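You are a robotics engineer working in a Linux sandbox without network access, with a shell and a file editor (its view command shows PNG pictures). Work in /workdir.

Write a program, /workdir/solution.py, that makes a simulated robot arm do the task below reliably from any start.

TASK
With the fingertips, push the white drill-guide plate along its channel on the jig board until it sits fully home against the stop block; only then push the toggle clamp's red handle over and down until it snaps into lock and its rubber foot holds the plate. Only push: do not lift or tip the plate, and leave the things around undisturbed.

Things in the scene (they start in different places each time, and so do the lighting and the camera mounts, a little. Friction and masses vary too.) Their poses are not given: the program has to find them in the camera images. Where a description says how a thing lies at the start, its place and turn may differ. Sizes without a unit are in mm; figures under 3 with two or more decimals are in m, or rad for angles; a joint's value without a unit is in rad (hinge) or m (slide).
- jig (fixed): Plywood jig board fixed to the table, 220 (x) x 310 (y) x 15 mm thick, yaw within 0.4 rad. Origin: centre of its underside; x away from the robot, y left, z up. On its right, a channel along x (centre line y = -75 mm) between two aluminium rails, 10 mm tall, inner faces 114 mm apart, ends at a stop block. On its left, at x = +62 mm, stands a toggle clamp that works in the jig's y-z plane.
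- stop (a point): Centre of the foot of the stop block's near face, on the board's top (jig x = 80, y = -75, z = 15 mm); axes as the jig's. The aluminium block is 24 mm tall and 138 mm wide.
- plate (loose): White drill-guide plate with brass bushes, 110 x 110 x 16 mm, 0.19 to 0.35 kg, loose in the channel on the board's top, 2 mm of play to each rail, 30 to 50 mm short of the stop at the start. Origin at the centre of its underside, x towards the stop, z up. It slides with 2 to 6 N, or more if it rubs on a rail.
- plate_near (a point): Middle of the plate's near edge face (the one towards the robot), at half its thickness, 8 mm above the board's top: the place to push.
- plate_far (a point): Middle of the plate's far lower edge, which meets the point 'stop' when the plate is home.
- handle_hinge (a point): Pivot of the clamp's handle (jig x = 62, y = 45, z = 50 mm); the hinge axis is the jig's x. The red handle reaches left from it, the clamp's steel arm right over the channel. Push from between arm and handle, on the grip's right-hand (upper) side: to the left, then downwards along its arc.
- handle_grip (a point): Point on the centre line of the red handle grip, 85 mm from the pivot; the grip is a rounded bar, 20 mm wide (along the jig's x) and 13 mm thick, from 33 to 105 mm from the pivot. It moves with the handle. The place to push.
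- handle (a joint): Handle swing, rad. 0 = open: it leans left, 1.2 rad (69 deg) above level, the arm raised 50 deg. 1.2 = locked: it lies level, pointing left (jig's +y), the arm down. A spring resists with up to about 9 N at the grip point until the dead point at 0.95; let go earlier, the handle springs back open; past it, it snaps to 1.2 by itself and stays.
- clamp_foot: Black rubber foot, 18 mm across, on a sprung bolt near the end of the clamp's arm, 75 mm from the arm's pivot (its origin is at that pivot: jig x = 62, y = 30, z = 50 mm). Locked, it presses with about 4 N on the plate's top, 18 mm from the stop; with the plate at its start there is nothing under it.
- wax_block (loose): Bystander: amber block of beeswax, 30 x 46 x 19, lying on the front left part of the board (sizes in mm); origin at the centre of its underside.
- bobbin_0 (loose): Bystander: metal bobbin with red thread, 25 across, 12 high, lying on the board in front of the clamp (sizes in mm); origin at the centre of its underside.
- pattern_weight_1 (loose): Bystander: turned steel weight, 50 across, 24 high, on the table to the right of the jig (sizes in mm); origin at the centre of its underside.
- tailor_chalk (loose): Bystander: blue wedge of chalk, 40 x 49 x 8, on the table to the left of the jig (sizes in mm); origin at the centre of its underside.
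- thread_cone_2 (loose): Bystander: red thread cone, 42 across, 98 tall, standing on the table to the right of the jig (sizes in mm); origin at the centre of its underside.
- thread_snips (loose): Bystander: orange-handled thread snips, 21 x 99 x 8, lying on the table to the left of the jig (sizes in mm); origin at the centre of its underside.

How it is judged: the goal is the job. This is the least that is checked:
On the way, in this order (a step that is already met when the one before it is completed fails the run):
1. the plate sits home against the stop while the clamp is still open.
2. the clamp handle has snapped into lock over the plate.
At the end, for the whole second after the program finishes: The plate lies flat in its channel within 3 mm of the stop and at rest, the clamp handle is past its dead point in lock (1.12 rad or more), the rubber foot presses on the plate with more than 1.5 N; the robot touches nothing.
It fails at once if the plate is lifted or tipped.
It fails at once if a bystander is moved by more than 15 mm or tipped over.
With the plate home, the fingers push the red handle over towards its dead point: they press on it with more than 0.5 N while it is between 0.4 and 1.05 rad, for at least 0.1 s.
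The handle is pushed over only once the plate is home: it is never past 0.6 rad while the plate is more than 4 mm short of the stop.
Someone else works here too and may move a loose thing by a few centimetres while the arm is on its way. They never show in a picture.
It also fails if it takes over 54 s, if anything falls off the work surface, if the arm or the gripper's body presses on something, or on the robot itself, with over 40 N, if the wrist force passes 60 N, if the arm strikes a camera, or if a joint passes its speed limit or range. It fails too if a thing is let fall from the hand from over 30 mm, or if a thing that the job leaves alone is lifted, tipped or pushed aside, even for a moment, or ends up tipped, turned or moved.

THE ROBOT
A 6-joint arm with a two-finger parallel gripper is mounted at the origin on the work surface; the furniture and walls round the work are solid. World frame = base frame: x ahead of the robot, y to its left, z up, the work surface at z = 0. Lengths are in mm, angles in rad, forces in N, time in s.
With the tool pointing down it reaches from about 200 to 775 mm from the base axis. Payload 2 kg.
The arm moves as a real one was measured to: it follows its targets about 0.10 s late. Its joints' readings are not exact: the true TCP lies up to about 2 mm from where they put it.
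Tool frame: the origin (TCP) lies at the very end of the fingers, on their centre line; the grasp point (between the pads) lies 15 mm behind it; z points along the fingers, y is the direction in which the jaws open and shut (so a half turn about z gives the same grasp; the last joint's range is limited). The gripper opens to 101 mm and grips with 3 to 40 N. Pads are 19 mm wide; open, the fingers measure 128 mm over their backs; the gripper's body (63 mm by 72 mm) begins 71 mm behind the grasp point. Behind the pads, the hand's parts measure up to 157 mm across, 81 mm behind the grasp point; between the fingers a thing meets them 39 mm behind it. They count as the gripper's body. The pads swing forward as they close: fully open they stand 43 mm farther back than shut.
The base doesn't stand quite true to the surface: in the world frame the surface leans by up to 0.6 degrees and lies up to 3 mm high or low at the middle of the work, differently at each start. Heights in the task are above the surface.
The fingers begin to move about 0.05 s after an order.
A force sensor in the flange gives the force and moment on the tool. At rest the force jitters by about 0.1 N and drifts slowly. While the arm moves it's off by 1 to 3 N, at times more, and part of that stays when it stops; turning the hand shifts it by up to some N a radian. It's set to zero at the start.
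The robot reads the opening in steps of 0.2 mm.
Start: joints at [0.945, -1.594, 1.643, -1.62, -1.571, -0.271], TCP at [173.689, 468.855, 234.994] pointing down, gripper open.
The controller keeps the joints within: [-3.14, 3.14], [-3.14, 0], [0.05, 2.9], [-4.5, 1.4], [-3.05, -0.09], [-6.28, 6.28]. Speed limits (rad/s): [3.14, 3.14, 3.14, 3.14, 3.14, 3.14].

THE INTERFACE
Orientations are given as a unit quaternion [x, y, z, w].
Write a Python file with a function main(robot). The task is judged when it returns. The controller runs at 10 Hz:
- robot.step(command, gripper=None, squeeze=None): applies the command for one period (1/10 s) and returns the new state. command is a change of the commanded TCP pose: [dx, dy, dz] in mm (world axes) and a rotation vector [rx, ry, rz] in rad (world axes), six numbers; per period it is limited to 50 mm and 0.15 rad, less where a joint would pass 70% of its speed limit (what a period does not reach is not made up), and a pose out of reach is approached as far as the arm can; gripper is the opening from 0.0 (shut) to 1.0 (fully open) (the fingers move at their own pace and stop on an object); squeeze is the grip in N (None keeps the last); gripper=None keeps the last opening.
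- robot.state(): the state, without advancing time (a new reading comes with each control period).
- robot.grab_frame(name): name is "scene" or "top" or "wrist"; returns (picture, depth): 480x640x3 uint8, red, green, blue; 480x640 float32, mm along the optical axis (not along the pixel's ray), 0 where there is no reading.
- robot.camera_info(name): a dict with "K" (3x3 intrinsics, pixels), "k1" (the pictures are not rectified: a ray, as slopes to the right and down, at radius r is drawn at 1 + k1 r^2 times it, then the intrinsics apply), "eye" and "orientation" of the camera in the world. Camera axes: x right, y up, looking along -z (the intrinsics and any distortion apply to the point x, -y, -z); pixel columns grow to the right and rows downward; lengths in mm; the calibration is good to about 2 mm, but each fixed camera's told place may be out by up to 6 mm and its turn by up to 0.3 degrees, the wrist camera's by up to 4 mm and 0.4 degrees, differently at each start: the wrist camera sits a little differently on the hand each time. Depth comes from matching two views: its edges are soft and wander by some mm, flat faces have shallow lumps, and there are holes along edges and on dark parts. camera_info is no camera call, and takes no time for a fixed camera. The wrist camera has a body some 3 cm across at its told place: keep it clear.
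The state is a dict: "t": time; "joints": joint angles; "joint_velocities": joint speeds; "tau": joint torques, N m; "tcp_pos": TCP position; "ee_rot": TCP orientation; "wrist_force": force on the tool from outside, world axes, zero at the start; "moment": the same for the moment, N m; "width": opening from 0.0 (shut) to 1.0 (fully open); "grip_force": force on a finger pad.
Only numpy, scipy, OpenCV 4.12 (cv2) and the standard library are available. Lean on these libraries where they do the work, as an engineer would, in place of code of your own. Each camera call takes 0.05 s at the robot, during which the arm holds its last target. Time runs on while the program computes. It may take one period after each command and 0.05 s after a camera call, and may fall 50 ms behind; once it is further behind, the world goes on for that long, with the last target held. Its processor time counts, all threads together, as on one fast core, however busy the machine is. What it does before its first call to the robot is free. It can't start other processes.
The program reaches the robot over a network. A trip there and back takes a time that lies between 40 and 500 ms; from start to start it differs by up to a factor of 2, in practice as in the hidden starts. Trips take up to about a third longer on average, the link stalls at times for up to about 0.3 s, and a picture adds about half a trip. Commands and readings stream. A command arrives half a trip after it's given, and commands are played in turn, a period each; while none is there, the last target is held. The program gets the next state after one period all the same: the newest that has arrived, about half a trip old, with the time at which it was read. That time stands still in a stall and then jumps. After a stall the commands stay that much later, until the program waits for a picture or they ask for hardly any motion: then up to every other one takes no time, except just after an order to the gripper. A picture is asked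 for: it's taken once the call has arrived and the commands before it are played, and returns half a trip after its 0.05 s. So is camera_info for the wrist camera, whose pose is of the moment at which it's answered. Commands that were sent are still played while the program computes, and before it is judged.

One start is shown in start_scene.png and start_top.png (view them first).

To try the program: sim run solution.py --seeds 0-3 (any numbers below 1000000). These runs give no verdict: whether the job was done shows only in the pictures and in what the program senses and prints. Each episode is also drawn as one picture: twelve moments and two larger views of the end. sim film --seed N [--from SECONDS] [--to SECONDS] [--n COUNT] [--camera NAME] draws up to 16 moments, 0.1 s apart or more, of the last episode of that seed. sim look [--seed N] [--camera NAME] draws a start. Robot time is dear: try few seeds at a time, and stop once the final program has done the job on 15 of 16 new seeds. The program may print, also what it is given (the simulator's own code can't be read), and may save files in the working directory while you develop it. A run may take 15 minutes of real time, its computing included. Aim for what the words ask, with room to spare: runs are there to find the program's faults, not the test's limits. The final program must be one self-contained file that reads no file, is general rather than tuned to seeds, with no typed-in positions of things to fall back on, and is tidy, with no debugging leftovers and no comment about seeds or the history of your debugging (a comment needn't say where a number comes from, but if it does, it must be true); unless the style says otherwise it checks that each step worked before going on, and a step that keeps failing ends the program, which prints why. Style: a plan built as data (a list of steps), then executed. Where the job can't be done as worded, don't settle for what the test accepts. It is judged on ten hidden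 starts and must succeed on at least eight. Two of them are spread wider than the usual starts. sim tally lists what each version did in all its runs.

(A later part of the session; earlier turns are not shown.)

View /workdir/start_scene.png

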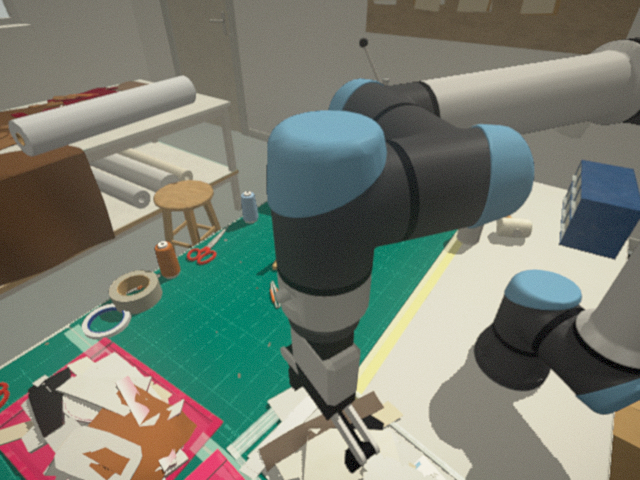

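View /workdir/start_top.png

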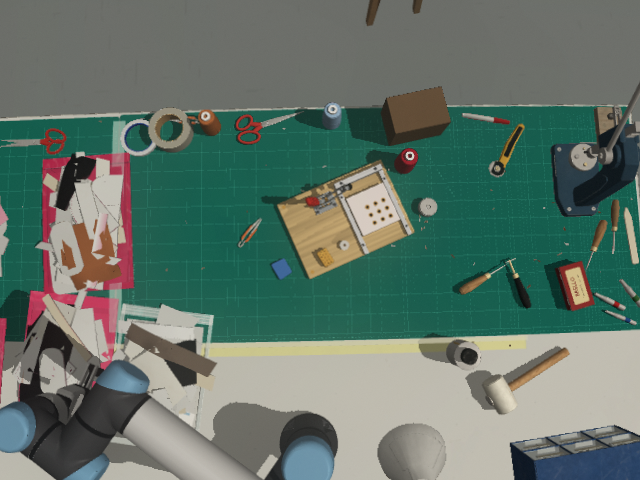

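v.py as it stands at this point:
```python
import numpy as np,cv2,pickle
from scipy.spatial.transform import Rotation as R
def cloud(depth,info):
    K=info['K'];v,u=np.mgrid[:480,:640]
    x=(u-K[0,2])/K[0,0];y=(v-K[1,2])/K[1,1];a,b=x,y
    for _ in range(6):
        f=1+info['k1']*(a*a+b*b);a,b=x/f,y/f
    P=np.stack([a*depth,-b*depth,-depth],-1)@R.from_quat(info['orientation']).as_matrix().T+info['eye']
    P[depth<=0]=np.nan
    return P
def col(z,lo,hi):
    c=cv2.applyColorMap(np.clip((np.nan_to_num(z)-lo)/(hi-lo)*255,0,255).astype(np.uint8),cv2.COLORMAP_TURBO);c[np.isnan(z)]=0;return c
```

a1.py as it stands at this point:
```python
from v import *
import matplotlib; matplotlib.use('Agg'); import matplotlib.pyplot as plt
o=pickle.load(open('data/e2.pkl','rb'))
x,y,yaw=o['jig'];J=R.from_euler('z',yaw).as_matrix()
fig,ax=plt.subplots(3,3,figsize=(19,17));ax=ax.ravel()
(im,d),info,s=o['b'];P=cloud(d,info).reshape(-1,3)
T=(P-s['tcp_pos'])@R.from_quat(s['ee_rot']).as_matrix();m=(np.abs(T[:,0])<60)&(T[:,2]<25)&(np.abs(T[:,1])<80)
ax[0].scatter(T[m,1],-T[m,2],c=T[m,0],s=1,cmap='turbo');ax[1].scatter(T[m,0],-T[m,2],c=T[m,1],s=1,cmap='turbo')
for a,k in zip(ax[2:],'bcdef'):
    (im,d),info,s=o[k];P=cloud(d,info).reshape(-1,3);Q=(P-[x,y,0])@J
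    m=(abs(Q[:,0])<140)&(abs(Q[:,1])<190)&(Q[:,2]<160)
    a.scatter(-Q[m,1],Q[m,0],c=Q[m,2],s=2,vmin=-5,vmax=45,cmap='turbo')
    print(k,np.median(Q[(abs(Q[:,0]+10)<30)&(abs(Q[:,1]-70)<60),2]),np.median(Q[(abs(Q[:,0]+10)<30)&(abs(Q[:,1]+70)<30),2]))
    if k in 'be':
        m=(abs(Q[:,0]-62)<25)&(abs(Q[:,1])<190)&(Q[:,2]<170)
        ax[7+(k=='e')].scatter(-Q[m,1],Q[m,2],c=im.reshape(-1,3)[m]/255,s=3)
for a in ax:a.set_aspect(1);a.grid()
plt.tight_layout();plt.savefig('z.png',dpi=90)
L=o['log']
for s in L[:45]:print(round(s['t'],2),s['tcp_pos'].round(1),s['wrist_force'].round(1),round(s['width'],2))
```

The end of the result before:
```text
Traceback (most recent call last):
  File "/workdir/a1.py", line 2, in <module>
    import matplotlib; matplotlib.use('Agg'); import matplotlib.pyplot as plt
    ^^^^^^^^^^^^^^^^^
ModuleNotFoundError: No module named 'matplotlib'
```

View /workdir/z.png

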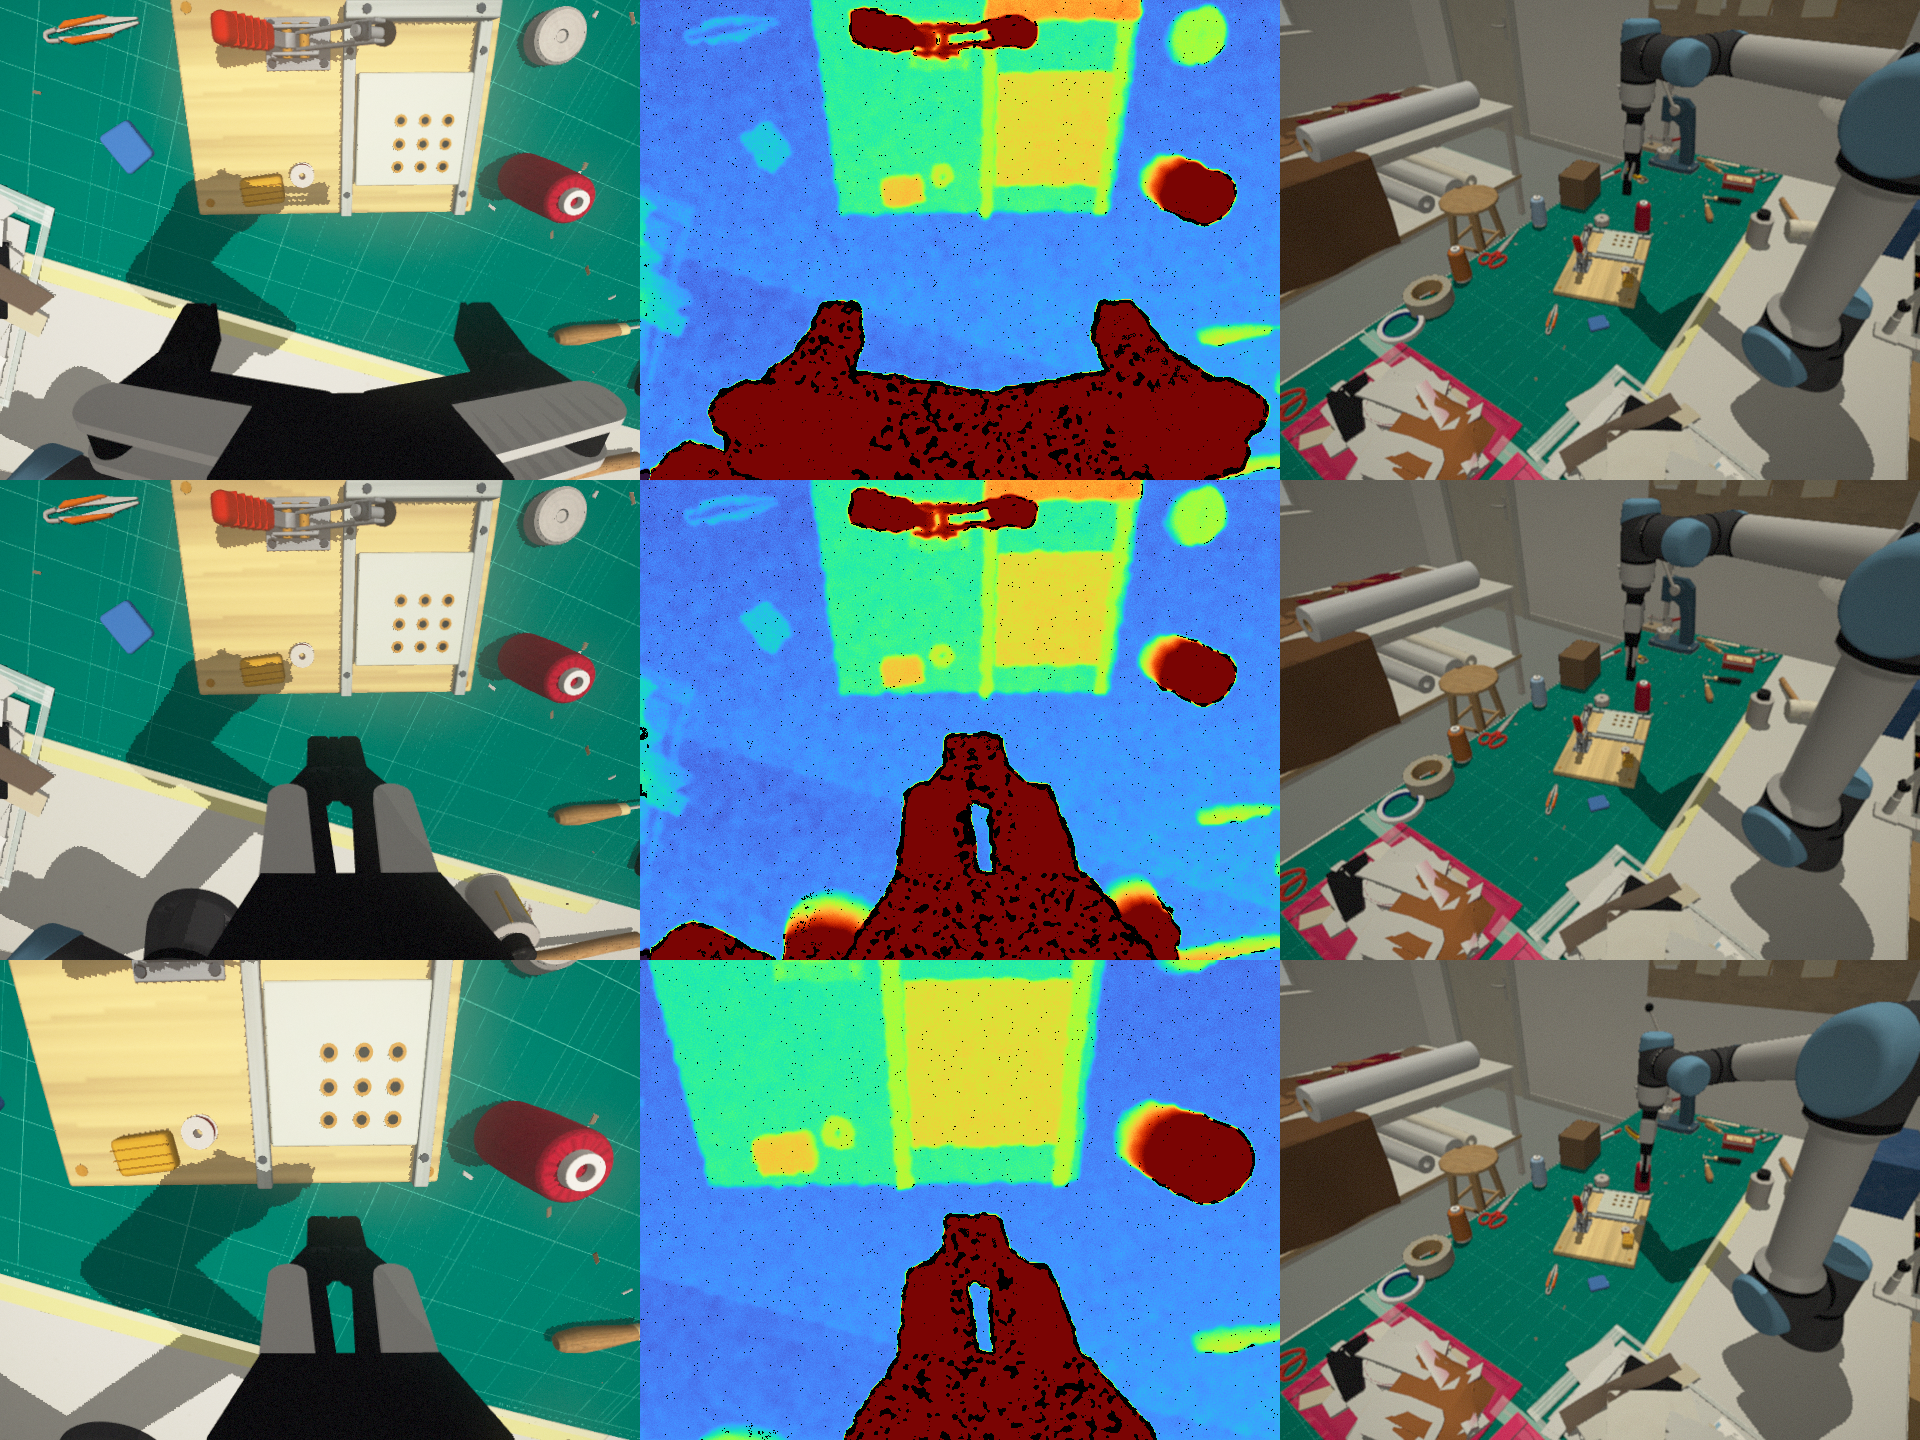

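```bash
cd /workdir; cat >> v.py <<'E'
def sc(x,y,c,xr,yr,S=600,g=20):
    k=S/max(xr[1]-xr[0],yr[1]-yr[0]);I=np.full((S,S,3),255,np.uint8)
    u=((x-xr[0])*k).astype(int);v=S-1-((y-yr[0])*k).astype(int);m=(u>=0)&(u<S-1)&(v>=0)&(v<S-1)
    for a in (0,1):
        for b in (0,1): I[v[m]+a,u[m]+b]=c[m]
    for t in range(-400,400,g):
        cv2.line(I,(int((t-xr[0])*k),0),(int((t-xr[0])*k),S),(150,150,150));cv2.putText(I,str(t),(int((t-xr[0])*k),S-4),0,.3,(0,0,0))
        cv2.line(I,(0,S-1-int((t-yr[0])*k)),(S,S-1-int((t-yr[0])*k)),(150,150,150));cv2.putText(I,str(t),(0,S-1-int((t-yr[0])*k)),0,.3,(0,0,0))
    return I
cc=lambda z,a,b:col(z[:,None],a,b)[:,0]
E
cat > a1.py <<'E'
from v import *
o=pickle.load(open('data/e2.pkl','rb'))
x,y,yaw=o['jig'];J=R.from_euler('z',yaw).as_matrix()
(im,d),info,s=o['b'];P=cloud(d,info).reshape(-1,3)
T=(P-s['tcp_pos'])@R.from_quat(s['ee_rot']).as_matrix();m=(np.abs(T[:,0])<60)&(T[:,2]<25)&(np.abs(T[:,1])<80)
A=[sc(T[m,1],-T[m,2],cc(T[m,0],0,30),(-60,60),(-10,110),g=10),sc(T[m,0],-T[m,2],cc(T[m,1],-30,30),(-60,60),(-10,110),g=10)];B=[]
for k in 'bce':
    (im,d),info,s=o[k];P=cloud(d,info).reshape(-1,3);Q=(P-[x,y,0])@J
    m=(abs(Q[:,0])<140)&(abs(Q[:,1])<190)&(Q[:,2]<160)
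    B.append(sc(-Q[m,1],Q[m,0],cc(Q[m,2],-5,45),(-180,180),(-180,180)))
    print(k,np.median(Q[(abs(Q[:,0]+10)<30)&(abs(Q[:,1]-70)<60),2]),np.median(Q[(abs(Q[:,0]+10)<30)&(abs(Q[:,1]+70)<30),2]))
    if k in 'e':
        m=(abs(Q[:,0]-62)<25)&(abs(Q[:,1])<190)&(Q[:,2]<170)
        A.append(sc(-Q[m,1],Q[m,2],im.reshape(-1,3)[m][:,::-1],(-120,80),(0,200),g=10))
cv2.imwrite('z.png',np.vstack([np.hstack(A),np.hstack(B)]))
L=o['log']
for s in L[:45]:print(round(s['t'],2),s['tcp_pos'].round(1),s['wrist_force'].round(1),round(s['width'],2))
E
python3 a1.py
```

View /workdir/z.png

```text
b 16.380422060090776 32.634660509685084
c 15.757614962331784 31.95629352999344
e 16.96900293102868 33.08680012328795
0.21 [173.8 468.8 235. ] [-0.2  0.1 -0.1] 1.0
0.3 [174.3 467.8 235. ] [-0.2  1.2  0.1] 1.0
0.4 [176.3 464.5 234.9] [-0.1  1.1  0.5] 1.0
0.51 [180.8 457.3 235.1] [-0.7  1.5  0.9] 1.0
0.61 [187.1 447.1 235.2] [ 0.2  1.5 -0.3] 1.0
0.71 [195.4 433.8 235.3] [-1.   1.1 -1.4] 1.0
0.81 [205.5 417.5 235.5] [-0.7  0.8  0.3] 1.0
0.91 [217.2 398.5 235.7] [-0.7  2.  -0.6] 1.0
1.01 [230.5 377.  236. ] [-1.5 -0.2  0.4] 1.0
1.11 [245.1 353.4 236.2] [-1.7  1.2 -0.7] 1.0
1.21 [260.9 327.9 236.5] [-0.8  0.6 -1. ] 1.0
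1.31 [277.6 300.8 236.7] [-1.6  1.2  1.4] 1.0
1.41 [295.  272.6 237. ] [-0.3  0.5 -0.5] 1.0
1.47 [305.4 255.9 237.2] [-0.2  1.  -1.1] 1.0
1.61 [330.9 214.4 237.6] [-2.3  2.5 -1.4] 1.0
1.71 [348.9 185.  237.8] [-2.2 -0.6 -0.7] 1.0
1.81 [366.7 156.1 238.2] [-2.4  1.   0.9] 1.0
1.91 [383.9 127.9 238.4] [-1.2  0.3  1.2] 1.0
2.01 [400.5 100.9 238.7] [-1.7 -0.3 -0.7] 1.0
2.11 [416.   75.5 238.9] [-2.1 -0.   0.1] 1.0
2.21 [430.4  51.9 239.2] [-0.8  1.1 -0.4] 1.0
2.31 [443.5  30.5 239.4] [-1.3 -0.4  0.6] 1.0
2.41 [455.   11.6 239.5] [-2.3 -0.3  0.4] 1.0
2.51 [464.8  -4.5 239.7] [-2.8  0.7  0.2] 1.0
2.61 [472.8 -17.6 239.8] [-2.6 -0.1  0.7] 1.0
2.71 [478.9 -27.6 239.8] [-2.3 -0.6  0.4] 1.0
2.81 [483.  -34.3 239.9] [-2.3 -0.4  0.6] 1.0
2.91 [485.  -37.6 239.9] [-3.  -0.3 -0.1] 1.0
3.01 [485.6 -38.5 239.9] [-3.3  0.1  0.1] 1.0
3.11 [485.6 -38.6 240. ] [-3.   0.2  0.1] 1.0
3.21 [485.6 -38.6 240. ] [-2.8  0.2 -0.1] 1.0
3.31 [485.6 -38.6 240. ] [-3.   0.4  0. ] 1.0
3.41 [485.6 -38.6 240. ] [-2.9  0.2  0.3] 1.0
3.51 [485.6 -38.6 240. ] [-3.1  0.4  0.1] 1.0
3.92 [485.6 -38.6 240. ] [-2.9  0.2  0.3] 1.0
4.03 [485.6 -38.6 240. ] [-3.2  0.1  0.1] 0.95
4.13 [485.6 -38.6 240. ] [-3.2  0.3 -0.1] 0.85
4.23 [485.6 -38.6 240. ] [-3.2  0.1  0.1] 0.72
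4.33 [485.6 -38.6 240. ] [-3.1  0.5 -0.1] 0.57
4.43 [485.6 -38.6 240. ] [-3.1  0.4 -0.2] 0.4
4.53 [485.6 -38.6 240. ] [-3.2  0.4 -0.2] 0.27
4.63 [485.7 -38.6 240. ] [-3.1  0.5 -0.2] 0.14
4.73 [485.6 -38.6 240. ] [-3.2  0.2 -0.1] 0.02
4.83 [485.7 -38.6 240. ] [-3.2  0.3  0. ] 0.0
4.93 [485.7 -38.6 240. ] [-3.3  0.4  0. ] -0.0
```

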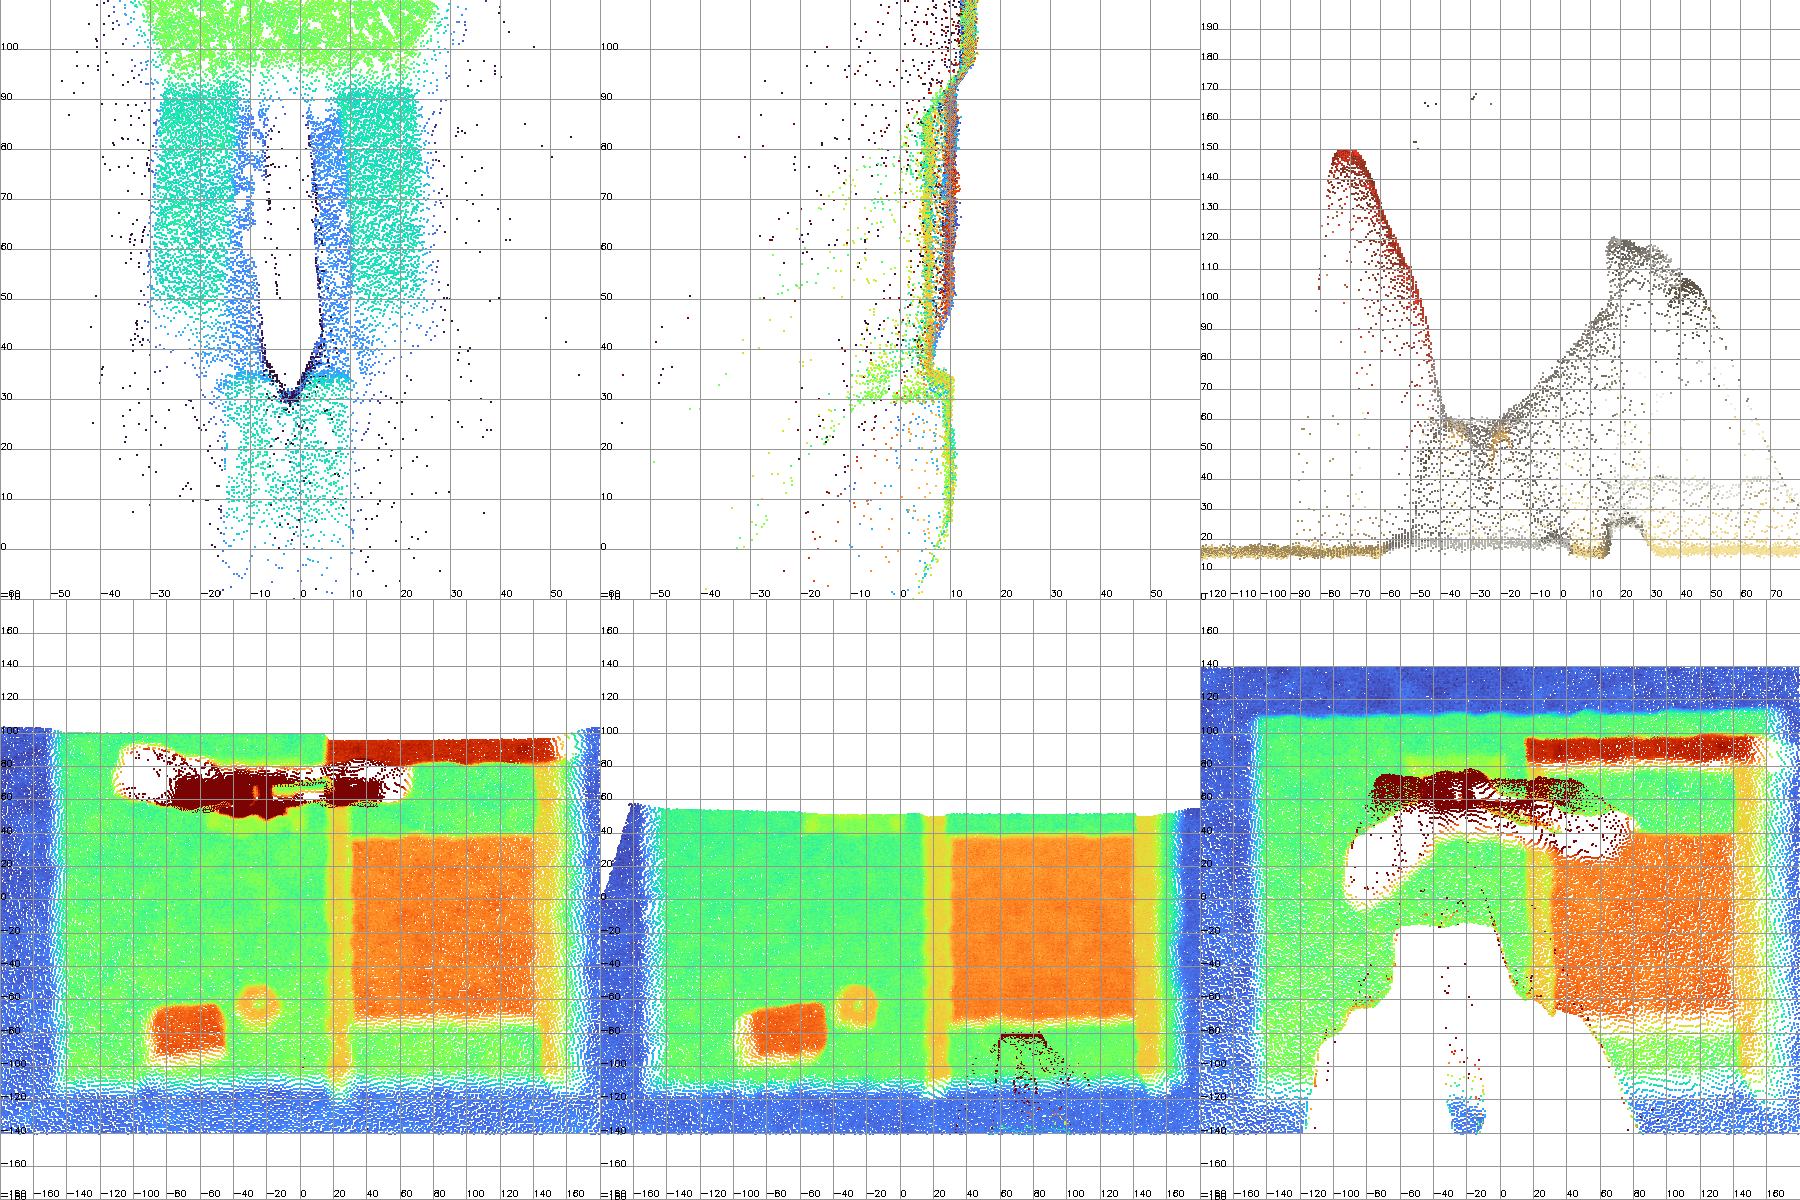

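```bash
cd /workdir; cat > solution.py <<'E'
"""Push the drill-guide plate home, then lock the toggle clamp over it.

The top camera finds the jig roughly. The wrist camera, corrected against the
fingertips it can see, measures the jig, the plate and the handle. All pushing
is done with the shut fingers pointing down, under a force guard.
Lengths are in mm, angles in rad, forces in N; places are in the jig's frame
unless named otherwise. The job itself is the list PLAN at the end.
"""
from collections import Counter, namedtuple

import cv2
import numpy as np
from scipy.optimize import least_squares
from scipy.spatial.transform import Rotation
from scipy.special import expit

# The jig.
BOARD_HALF = np.array([110.0, 155.0])
BOARD_TOP = 15.0
CHANNEL_Y = -75.0
PLATE_THICK = 16.0
PLATE_TOP = BOARD_TOP + PLATE_THICK
HOME_X = 80.0 - 110.0           # the plate's near face when it is home
HINGE = np.array([62.0, 45.0, 50.0])
GRIP_RADIUS = 85.0
GRIP_HALF_THICK = 6.5
LOCK_ANGLE = 1.2                # handle swing at which it lies level

# The robot.
PERIOD = 0.1
TIME_LIMIT = 54.0
TIP_HALF = np.array([9.5, 13.0])  # shut fingertips, along the tool's x and y

# The way the job is done.
SURVEY = np.array([-25.0, -20.0, 220.0])
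TRAVEL_Z = 175.0                # clears the open handle
HOVER_Z = PLATE_TOP + 15.0
PUSH_Z = BOARD_TOP + 6.0
STANDOFF = 12.0                 # from the fingertips to what they will push
CREEP_ZONE = 5.0                # on either side of where the stop is expected
HOME_TOLERANCE = 2.5
PUSH_ANGLE = 1.09               # between the dead point and the lock
LOCKED_ANGLE = 1.12
BUMP_FORCE = 8.0
SEAT_FORCE = 16.0
JAM_FORCE = 25.0
MAX_TRIES = 3


class StepFailed(Exception):
    """A step's check did not hold."""


def require(condition, why):
    if not condition:
        raise StepFailed(why)


class Frame:
    """A rigid frame, placed in its parent."""

    def __init__(self, rotation, origin):
        self.rotation = rotation
        self.matrix = rotation.as_matrix()
        self.origin = np.asarray(origin, float)

    def outward(self, points):
        return np.asarray(points) @ self.matrix.T + self.origin

    def inward(self, points):
        return (np.asarray(points) - self.origin) @ self.matrix

    def child(self, rotation, origin):
        return Frame(self.rotation * rotation, self.outward(origin))


def turn(angle):
    return Rotation.from_euler("z", angle)


def tool_frame(state):
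    return Frame(Rotation.from_quat(state["ee_rot"]), state["tcp_pos"])


def camera_frame(info):
    return Frame(Rotation.from_quat(info["orientation"]), info["eye"])


# ---------------------------------------------------------------- perception

def distortion(info):
    return np.array([info["k1"], 0.0, 0.0, 0.0])


def find_board(picture, info):
    """Rough jig frame: the best match of a wood-coloured rectangle in the top picture."""
    cell, rim, half = 4.0, 20.0, 54
    x, y = np.meshgrid(np.arange(50, 1000, cell), np.arange(-550, 550, cell), indexing="ij")
    ground = np.stack([x, y, np.full_like(x, BOARD_TOP)], -1).reshape(-1, 3)
    optical = camera_frame(info).inward(ground) * [1, -1, -1]
    pixels = cv2.projectPoints(optical, np.zeros(3), np.zeros(3), info["K"], distortion(info))[0]
    plan_view = cv2.remap(picture, pixels.reshape(*x.shape, 2).astype(np.float32), None,
                          cv2.INTER_LINEAR)
    hsv = cv2.cvtColor(plan_view, cv2.COLOR_RGB2HSV)
    wood = (cv2.inRange(hsv, (8, 55, 60), (32, 255, 255)) > 0).astype(np.float32)

    offsets = np.moveaxis(np.mgrid[-half:half + 1, -half:half + 1], 0, -1) * cell
    matches = []
    for yaw in np.arange(-0.8, 0.81, 0.04):
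        outside = (np.abs(offsets @ turn(yaw).as_matrix()[:2, :2]) - BOARD_HALF).max(-1)
        template = np.select([outside < 0, outside < rim], [1, -1]).astype(np.float32)
        _, score, _, (col, row) = cv2.minMaxLoc(cv2.matchTemplate(wood, template, cv2.TM_CCORR))
        matches.append((score, yaw, row + half, col + half))
    score, yaw, row, col = max(matches)
    require(score * cell ** 2 > 0.3 * 4 * BOARD_HALF.prod(), "no jig board in the top picture")
    return Frame(turn(yaw), [x[row, col], y[row, col], 0.0])


class View:
    """The pixels of a wrist picture that have a depth: colours and world points."""

    def __init__(self, picture, depth, info, camera):
        rows, cols = np.nonzero(depth[::2] > 0)
        rows = rows * 2
        pixels = np.stack([cols, rows], -1).astype(np.float32)[:, None]
        slopes = cv2.undistortPoints(pixels, info["K"], distortion(info))[:, 0]
        rays = np.column_stack([slopes[:, 0], -slopes[:, 1], -np.ones(len(rows))])
        self.eye = camera.origin
        self.points = camera.outward(rays * depth[rows, cols][:, None])
        self.hsv = cv2.cvtColor(picture, cv2.COLOR_RGB2HSV)[rows, cols]

    def on_plane(self, frame, axis, level):
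        """The points in a frame, and where their rays cross one of its coordinate planes.

        Depth is smeared along the rays at an edge, so the crossings place the
        outline of a face more sharply than the points do.
        """
        points, eye = frame.inward(self.points), frame.inward(self.eye)
        rays = points - eye
        return points, eye + rays * ((level - eye[axis]) / rays[:, axis])[:, None]


def fingertip_error(view, tool):
    """Where the shut fingertips are seen, less where they are, in the tool frame."""
    x, y, z = tool.inward(view.points).T
    face = (np.abs(x - TIP_HALF[0]) < 8) & (np.abs(y) < 8) & (np.abs(z + 18) < 8)
    require(face.sum() > 30, "the fingertips are not in the wrist picture")
    face_x = np.median(x[face])
    _, y, z = view.on_plane(tool, 0, face_x)[1].T
    finger = (x > face_x - 25) & (np.abs(y) < 22) & (np.abs(z + 3) < 18)
    sides = np.percentile(y[finger], [2, 98])
    error = np.array([face_x - TIP_HALF[0], sides.mean(), np.percentile(z[finger], 99)])
    require(np.linalg.norm(error) < 9, "the fingertips are not seen where they should be")
    return error


def fit_board(view, guess):
    """Jig frame from the plane and the outline of the board's top."""
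    points = guess.inward(view.points)
    top = points[(np.abs(points[:, :2]) < BOARD_HALF - 15).all(1)
                 & (np.abs(points[:, 2] - BOARD_TOP) < 12)][::4]
    require(len(top) > 300, "the board's top is not in the wrist picture")
    design = np.column_stack([top[:, :2], np.ones(len(top))])
    plane = np.array([0.0, 0.0, np.median(top[:, 2])])
    for band in (4.0, 2.5, 1.5):
        flat = np.abs(design @ plane - top[:, 2]) < band
        plane = np.linalg.lstsq(design[flat], top[flat, 2], rcond=None)[0]
    level = guess.child(Rotation.from_rotvec([plane[1], -plane[0], 0]), [0, 0, plane[2] - BOARD_TOP])

    points, crossing = view.on_plane(level, 2, BOARD_TOP)
    low = points[:, 2] < BOARD_TOP + 3
    crossing, solid = crossing[low, :2], np.clip(points[low, 2] / BOARD_TOP, 0, 1)

    def outside(pose, places):
        return (np.abs((places - pose[:2]) @ turn(pose[2]).as_matrix()[:2, :2]) - BOARD_HALF).max(1)

    pose = np.zeros(3)
    for band, softness in ((30.0, 6.0), (8.0, 1.5)):
        near = np.flatnonzero(np.abs(outside(pose, crossing)) < band)
        require(len(near) > 500, "the board's outline is not in the wrist picture")
        near = near[::1 + len(near) // 5000]
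        places, seen = crossing[near], solid[near]
        fit = least_squares(lambda p: expit(-outside(p, places) / softness) - seen, pose,
                            x_scale=[1, 1, 0.01], loss="soft_l1", f_scale=0.2)
        pose = fit.x
    require(np.abs(fit.fun).mean() < 0.2, "the board's outline does not fit")
    return level.child(turn(pose[2]), [pose[0], pose[1], 0])


def plate_near_x(view, jig):
    """Jig x of the plate's near face: the step in height along the channel."""
    points, crossing = view.on_plane(jig, 2, PLATE_TOP)
    lane = ((np.abs(crossing[:, 1] - CHANNEL_Y) < 40) & (np.abs(crossing[:, 0] + 60) < 110)
            & (points[:, 2] < PLATE_TOP + 5))
    x, raised = crossing[lane, 0], np.clip((points[lane, 2] - BOARD_TOP) / PLATE_THICK, 0, 1)
    require((raised > 0.8).sum() > 300, "the plate is not seen in the channel")
    order = np.argsort(x)
    rough = x[order][np.argmin(np.cumsum(raised[order] - 0.5))]
    near = np.abs(x - rough) < 10
    require(min((raised[near] < 0.3).sum(), (raised[near] > 0.7).sum()) > 30,
            "the plate's near edge is not seen")
    fit = least_squares(lambda p: expit((x[near] - p[0]) / 1.2) - raised[near], [rough],
                        loss="soft_l1", f_scale=0.2)
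    return fit.x[0]


def handle_angle(view, jig):
    """Swing of the handle, from the red points on the grip's upper side."""
    hue, saturation, _ = view.hsv.T
    x, y, z = (jig.inward(view.points[((hue < 9) | (hue > 170)) & (saturation > 110)]) - HINGE).T
    radius = np.hypot(y, z)
    grip = (np.abs(x) < 6) & (np.abs(radius - 75) < 22) & (y > 0)
    require(grip.sum() > 15, "the red handle is not seen")
    elevation = np.arctan2(z[grip], y[grip]) - np.arcsin(GRIP_HALF_THICK / radius[grip])
    return LOCK_ANGLE - np.median(elevation)


def is_free(view, jig, place):
    """Whether nothing stands up from the board where the fingertips would come down."""
    points = jig.inward(view.points)
    under = (np.abs(points[:, :2] - place[:2]) < TIP_HALF + 5).all(1)
    return (under & (points[:, 2] > PUSH_Z) & (points[:, 2] < PLATE_TOP + 5)).sum() < 40
E
cat > a2.py <<'E'
from solution import *
import pickle,time
o=pickle.load(open('data/e2.pkl','rb'))
t=time.time();g=find_board(o['top'][0][0],o['top'][1]);print(g.origin,g.rotation.as_rotvec(),time.time()-t)
for k in 'bcdef':
    (im,d),info,s=o[k];T=tool_frame(s);C=camera_frame(info)
    print(k,T.inward(C.origin).round(2),(T.rotation.inv()*C.rotation).as_rotvec().round(4))
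    t=time.time();v=View(im,d,info,C);e=fingertip_error(v,T);print(' err',e.round(2))
    v=View(im,d,info,Frame(C.rotation,C.origin-T.matrix@e))
    for f in (lambda:0,):
        try:
            j=fit_board(v,g);print(' jig',j.origin.round(2),j.rotation.as_euler('xyz').round(4))
            if k=='b':J=j
            print(' plate',plate_near_x(v,j),plate_near_x(v,J));print(' h',handle_angle(v,j))
        except StepFailed as x:print(x)
    print(' t',time.time()-t)
E
python3 a2.py
```

```text
[542. -18.   0.] [0.   0.   0.36] 0.15141677856445312
b [  94.04  -12.45 -173.01] [1.9878 1.9914 0.4229]
 err [ 0.21 -3.03 -2.49]
 jig [549.18 -29.5   -0.91] [-0.003   0.0088  0.3574]
 plate -73.93036044499581 -73.93036044499581
 h -0.004868468083574884
 t 0.26273417472839355
c [  94.03  -12.44 -173.02] [1.9878 1.9914 0.4228]
 err [ 0.2  -2.9  -2.49]
 jig [548.34 -29.43  -1.64] [-0.0022  0.0095  0.3619]
 plate -74.25161076953742 -74.17576878623012
the red handle is not seen
 t 0.2697782516479492
d [  94.02  -12.46 -172.99] [1.9878 1.9914 0.4229]
Traceback (most recent call last):
  File "/workdir/a2.py", line 8, in <module>
    t=time.time();v=View(im,d,info,C);e=fingertip_error(v,T);print(' err',e.round(2))
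                                        ~~~~~~~~~~~~~~~^^^^^
  File "/workdir/solution.py", line 153, in fingertip_error
    require(np.linalg.norm(error) < 9, "the fingertips are not seen where they should be")
    ~~~~~~~^^^^^^^^^^^^^^^^^^^^^^^^^^^^^^^^^^^^^^^^^^^^^^^^^^^^^^^^^^^^^^^^^^^^^^^^^^^^^^^
  File "/workdir/solution.py", line 56, in require
    raise StepFailed(why)
solution.StepFailed: the fingertips are not seen where they should be
```

```bash
cd /workdir; cat >> solution.py <<'E'


# -------------------------------------------------------------------- motion

class Arm:
    """The robot, with the pose it has been told to hold."""

    def __init__(self, robot):
        self.robot = robot
        self.state = robot.state()
        self.target = tool_frame(self.state)
        self.force_zero = np.zeros(3)

    @property
    def position(self):
        return self.state["tcp_pos"]

    @property
    def force(self):
        return self.state["wrist_force"] - self.force_zero

    def command(self, position, rotation=None, **fingers):
        """Spend one period going to a world pose."""
        rotation = self.target.rotation if rotation is None else rotation
        change = np.r_[position - self.target.origin,
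                       (rotation * self.target.rotation.inv()).as_rotvec()]
        self.target = Frame(rotation, position)
        self.state = self.robot.step(change, **fingers)

    def hold(self, **fingers):
        self.command(self.target.origin, **fingers)

    def settle(self):
        """Wait until the readings show the arm at rest on its target; zero the force there."""
        for _ in range(25):
            self.hold()
            if (np.linalg.norm(self.position - self.target.origin) < 0.3
                    and np.abs(self.state["joint_velocities"]).max() < 0.01):
                self.force_zero = self.state["wrist_force"].copy()
                return
        raise StepFailed("the arm does not reach its target")

    def travel(self, position, rotation=None, speed=200.0):
        """A smooth, straight move through free space."""
        start = self.target
        shift = position - start.origin
        spin = np.zeros(3) if rotation is None else (rotation * start.rotation.inv()).as_rotvec()
        distance = np.linalg.norm(shift)
        seconds = max(distance / speed, np.sqrt(distance) / 15, np.linalg.norm(spin) / 0.7)
        phases = np.linspace(0, np.pi, int(seconds / PERIOD) + 2)[1:]
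        for share in (1 - np.cos(phases)) / 2:
            self.command(start.origin + share * shift,
                         Rotation.from_rotvec(share * spin) * start.rotation)

    def feel(self, waypoints, speed, lead, limit):
        """Follow a path; give up and return False once the force passes the limit.

        The target is never more than `lead` ahead of the newest reading, so the
        overshoot into an obstacle is bounded however late the readings come.
        """
        corners = np.vstack([self.target.origin, waypoints])
        along = np.r_[0, np.cumsum(np.linalg.norm(np.diff(corners, axis=0), axis=1))]
        marks = np.linspace(0, along[-1], int(along[-1] / (speed * PERIOD)) + 2)[1:]
        path = list(np.column_stack([np.interp(marks, along, axis) for axis in corners.T]))
        waited = 0
        while np.linalg.norm(self.force) < limit:
            if path and np.linalg.norm(path[0] - self.position) <= lead:
                self.command(path.pop(0))
                waited = 0
            elif not path and np.linalg.norm(corners[-1] - self.position) < lead / 2:
                return True
            elif waited < 20:
                self.hold()
                waited += 1
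            else:
                break
        return False


# --------------------------------------------------------------------- steps

class Job:
    """What is known of the scene, and the steps that the plan is made of."""

    def __init__(self, robot):
        self.robot = robot
        self.arm = Arm(robot)
        self.jig = None
        self.mount = None       # the wrist camera in the tool frame
        self.lens = None
        self.plate_x = None

    def here(self):
        return self.jig.inward(self.arm.target.origin)

    def go(self, place):
        """Travel to a place, fingers down and jaws across the channel."""
        self.arm.travel(self.jig.outward(place), self.jig.rotation * Rotation.from_euler("x", np.pi))

    def go_over(self, place):
        """Rise clear of the clamp, then travel to a place at least as high."""
        x, y, z = self.here()
        if z < TRAVEL_Z - 5:
            self.go([x, y, TRAVEL_Z])
        self.go(place)

    def feel(self, places, speed, lead, limit):
        return self.arm.feel(self.jig.outward(places), speed, lead, limit)

    def look(self):
        self.arm.settle()
        picture, depth = self.robot.grab_frame("wrist")
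        camera = tool_frame(self.arm.state).child(self.mount.rotation, self.mount.origin)
        return View(picture, depth, self.lens, camera)

    def require_home(self, view):
        """Check the plate against the board as it lies in the same picture."""
        self.plate_x = plate_near_x(view, fit_board(view, self.jig))
        gap = HOME_X - self.plate_x
        require(gap < HOME_TOLERANCE, f"the plate is {gap:.1f} mm short of the stop")

    def beside_handle(self, angle):
        """Where the TCP is when the fingertips' left edge lies on the grip at this swing."""
        cos, sin = np.cos(LOCK_ANGLE - angle), np.sin(LOCK_ANGLE - angle)
        return HINGE + [0, GRIP_RADIUS * cos - GRIP_HALF_THICK * sin - TIP_HALF[1],
                        GRIP_RADIUS * sin + GRIP_HALF_THICK * cos]

    def find_jig(self):
        self.jig = find_board(self.robot.grab_frame("top")[0], self.robot.camera_info("top"))

    def calibrate(self):
        self.arm.hold(gripper=0.0, squeeze=30.0)
        self.go_over(SURVEY)
        self.arm.settle()
        require(self.arm.state["width"] < 0.02, "the fingers are not shut")
        self.lens = self.robot.camera_info("wrist")
        tool, camera = tool_frame(self.arm.state), camera_frame(self.lens)
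        self.mount = Frame(tool.rotation.inv() * camera.rotation, tool.inward(camera.origin))
        self.mount.origin -= fingertip_error(self.look(), tool)

    def survey(self):
        self.go_over(SURVEY)
        view = self.look()
        self.jig = fit_board(view, self.jig)
        self.plate_x = plate_near_x(view, self.jig)
        require(handle_angle(view, self.jig) < 0.3, "the clamp is not open")

    def hover_behind_plate(self):
        """Line up behind the plate, and look again in case something has been moved."""
        place = np.array([self.plate_x - TIP_HALF[0] - STANDOFF, CHANNEL_Y, HOVER_Z])
        self.go(place)
        view = self.look()
        before, self.plate_x = self.plate_x, plate_near_x(view, self.jig)
        require(abs(self.plate_x - before) < STANDOFF / 3, "the plate has been moved")
        require(is_free(view, self.jig, place), "something lies behind the plate")

    def lower_fingers(self):
        x, y, _ = self.here()
        if not self.feel([[x, y, PUSH_Z]], speed=15, lead=4.0, limit=BUMP_FORCE):
            raise StepFailed("the fingers met something on the way down")

    def push_plate(self):
        """Slide the plate nearly home, creep until the stop is felt, and let go."""
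        home = HOME_X - TIP_HALF[0]
        self.arm.settle()
        if self.feel([[home - CREEP_ZONE, CHANNEL_Y, PUSH_Z]], speed=18, lead=5.0, limit=JAM_FORCE):
            self.feel([[home + CREEP_ZONE, CHANNEL_Y, PUSH_Z]], speed=3, lead=1.0, limit=SEAT_FORCE)
        miss = self.jig.inward(self.arm.position)[0] - home
        resistance = -self.arm.force @ self.jig.matrix[:, 0]
        self.go(self.here() - [STANDOFF, 0, 0])
        require(abs(miss) < CREEP_ZONE and resistance > SEAT_FORCE * 0.75,
                f"the stop was not felt ({resistance:.0f} N at {miss:.1f} mm)")

    def reach_handle(self):
        start = self.beside_handle(0.0) - [0, STANDOFF, 0]
        self.go_over([*start[:2], TRAVEL_Z])
        self.arm.settle()
        require(self.feel([start], speed=40, lead=12.0, limit=BUMP_FORCE),
                "the fingers met something beside the handle")

    def confirm_home(self):
        self.require_home(self.look())

    def push_handle(self):
        arc = [self.beside_handle(angle) for angle in np.linspace(0, PUSH_ANGLE, 25)]
        require(self.feel(arc, speed=30, lead=9.0, limit=JAM_FORCE), "the handle is blocked")

    def confirm_lock(self):
        self.go_over(SURVEY)
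        view = self.look()
        angle = handle_angle(view, fit_board(view, self.jig))
        require(angle > LOCKED_ANGLE, f"the handle stands at {angle:.2f} rad, not in lock")
        self.require_home(view)


# ---------------------------------------------------------------------- plan

# Each action checks its own result; if that fails, the plan goes on from `on_failure`.
Step = namedtuple("Step", "name action on_failure")

PLAN = [
    Step("find the jig", Job.find_jig, "find the jig"),
    Step("calibrate the wrist camera", Job.calibrate, "calibrate the wrist camera"),
    Step("survey the jig", Job.survey, "survey the jig"),
    Step("hover behind the plate", Job.hover_behind_plate, "hover behind the plate"),
    Step("lower the fingers", Job.lower_fingers, "survey the jig"),
    Step("push the plate home", Job.push_plate, "survey the jig"),
    Step("reach the handle", Job.reach_handle, "survey the jig"),
    Step("confirm the plate is home", Job.confirm_home, "survey the jig"),
    Step("push the handle over", Job.push_handle, "reach the handle"),
    Step("confirm the lock", Job.confirm_lock, "survey the jig"),
]


def main(robot):
    job = Job(robot)
    names = [step.name for step in PLAN]
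    failures = Counter()
    index = 0
    while index < len(PLAN):
        step = PLAN[index]
        try:
            step.action(job)
            index += 1
        except StepFailed as why:
            print(f"Could not {step.name}: {why}.")
            failures[step.name] += 1
            if failures[step.name] >= MAX_TRIES or robot.state()["t"] > TIME_LIMIT - 5:
                print("Giving up: out of tries or out of time.")
                return
            index = names.index(step.on_failure)
    print("Done: the plate is home and the clamp is locked.")
E
cat > dbg_tail.py <<'E'

import pickle as _pk
_main=main
class _Spy:
    def __init__(s,r): s.r=r;s.log=[];s.pics=[];s.name='';s.job=None
    def step(s,c,**k):
        st=s.r.step(c,**k);s.log.append((s.name,s.job.arm.target.origin.copy(),st,s.job.arm.force_zero.copy()));return st
    def grab_frame(s,n):
        f=s.r.grab_frame(n);s.pics.append((s.name,n,f,s.r.state()));return f
    def __getattr__(s,a): return getattr(s.r,a)
def _wrap(name,fmt):
    f=globals()[name]
    def g(*a):
        r=f(*a);_notes.append(fmt(r));return r
    globals()[name]=g
_notes=[]
_wrap('fingertip_error',lambda r:'tip%s'%r.round(1))
_wrap('plate_near_x',lambda r:'plate %.1f'%r)
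_wrap('handle_angle',lambda r:'handle %.3f'%r)
for _n in('fit_board','find_board'):_wrap(_n,lambda r:'jig%s %.3f'%(r.origin.round(1),r.rotation.as_euler('xyz')[2]))
def main(robot):
    spy=_Spy(robot)
    def w(st):
        def a(job):
            spy.name=st.name;spy.job=job;n=len(spy.log)
            try: st.action(job)
            finally:
                L=spy.log[n:]
                if L:
                    F=[np.linalg.norm(l[2]['wrist_force']-l[3]) for l in L];i=int(np.argmax(F))
                    _notes.append('Fmax %.1f at %s'%(F[i],job.jig.inward(L[i][2]['tcp_pos']).round(1)))
                print('%.1f'%robot.state()['t'],st.name[:16],'|',*_notes);_notes.clear()
        return st._replace(action=a)
    PLAN[:]=[w(s) for s in PLAN]
    try:_main(spy)
    finally:
        j=spy.job
        _pk.dump(dict(log=spy.log,pics=spy.pics,jig=(j.jig.origin,j.jig.matrix),lens=j.lens,mount=(j.mount.origin,j.mount.matrix)),open('data/r_%d_%d.pkl'%tuple(j.jig.origin[:2]),'wb'))
E
cat solution.py dbg_tail.py > dbg.py; sim run dbg.py --seeds 1; ls data
cat > tr.py <<'E'
import pickle,sys,numpy as np
o=pickle.load(open(sys.argv[1],'rb'));O,M=o['jig']
for n,c,s,z in o['log']:
    if any(k in n for k in sys.argv[2:]):print(n[:14],'%.2f'%s['t'],((c-O)@M).round(1),((s['tcp_pos']-O)@M).round(2),((s['wrist_force']-z)@M).round(1))
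E
```

```text
seed 1: ran (7.83 s, 0.12 s of it while the program computed)
  peaks (forces smoothed over 0.04 s; joint_speed as a share of its limit): {'wrist_N': 1.41, 'joint_speed': 0.24}
  printed:
    0.2 find the jig | jig[542. -18.   0.] 0.360
    4.0 calibrate the wr | tip[ 0.2 -2.5 -2.2] Fmax 3.2 at [-50.4  84.6 222.6]
    4.4 survey the jig | jig[547.7 -29.8  -0.6] 0.359 plate -72.3 handle -0.006 Fmax 0.2 at [-28.1  -7.5 220.4]
    5.8 hover behind the | plate -72.4 Fmax 3.3 at [-55.9 -36.9 145.5]
    Could not hover behind the plate: something lies behind the plate.
    6.2 hover behind the | plate -72.3 Fmax 0.4 at [-93.9 -75.   46. ]
    Could not hover behind the plate: something lies behind the plate.
    6.5 hover behind the | plate -72.3 Fmax 0.4 at [-93.8 -75.   46. ]
    Could not hover behind the plate: something lies behind the plate.
    Giving up: out of tries or out of time.
seed 1 drawn, picture: /workdir/pics/film_3_1.png
1 run
e1_386937.pkl
e2.pkl
r_547_-29.pkl
```

```bash
cd /workdir; cat > ov.py <<'E'
import pickle,sys
from solution import *
o=pickle.load(open(sys.argv[1],'rb'));J=Frame(Rotation.from_matrix(o['jig'][1]),o['jig'][0]);L=o['lens'];A=[]
for n,c,(im,d),s in o['pics'][2:]:
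    C=tool_frame(s).child(Rotation.from_matrix(o['mount'][1]),o['mount'][0]);I=cv2.resize(im[...,::-1],None,fx=1.5,fy=1.5)
    def ln(a,b):
        p=C.inward(J.outward(np.linspace(a,b,40)))*[1,-1,-1]
        for u in cv2.projectPoints(p,np.zeros(3),np.zeros(3),L['K'],distortion(L))[0][:,0]:cv2.circle(I,tuple(np.round(u*1.5+.25).astype(int)),1,(255,0,255),-1)
    c=[[110,155,15],[110,-155,15],[-110,-155,15],[-110,155,15]]
    for i in range(4):ln(c[i],c[i-1])
    ln([80,-6,39],[80,-144,39]);ln([-30,-20,31],[-30,-130,31]);ln([-110,-18,25],[80,-18,25]);ln([-110,-132,25],[80,-132,25])
    A.append(I)
A=(A+[A[0]*0]*4)[:4]
cv2.imwrite('z.png',np.vstack([np.hstack(A[:2]),np.hstack(A[2:])]))
E
python3 ov.py data/r_547_-29.pkl
```

View /workdir/z.png

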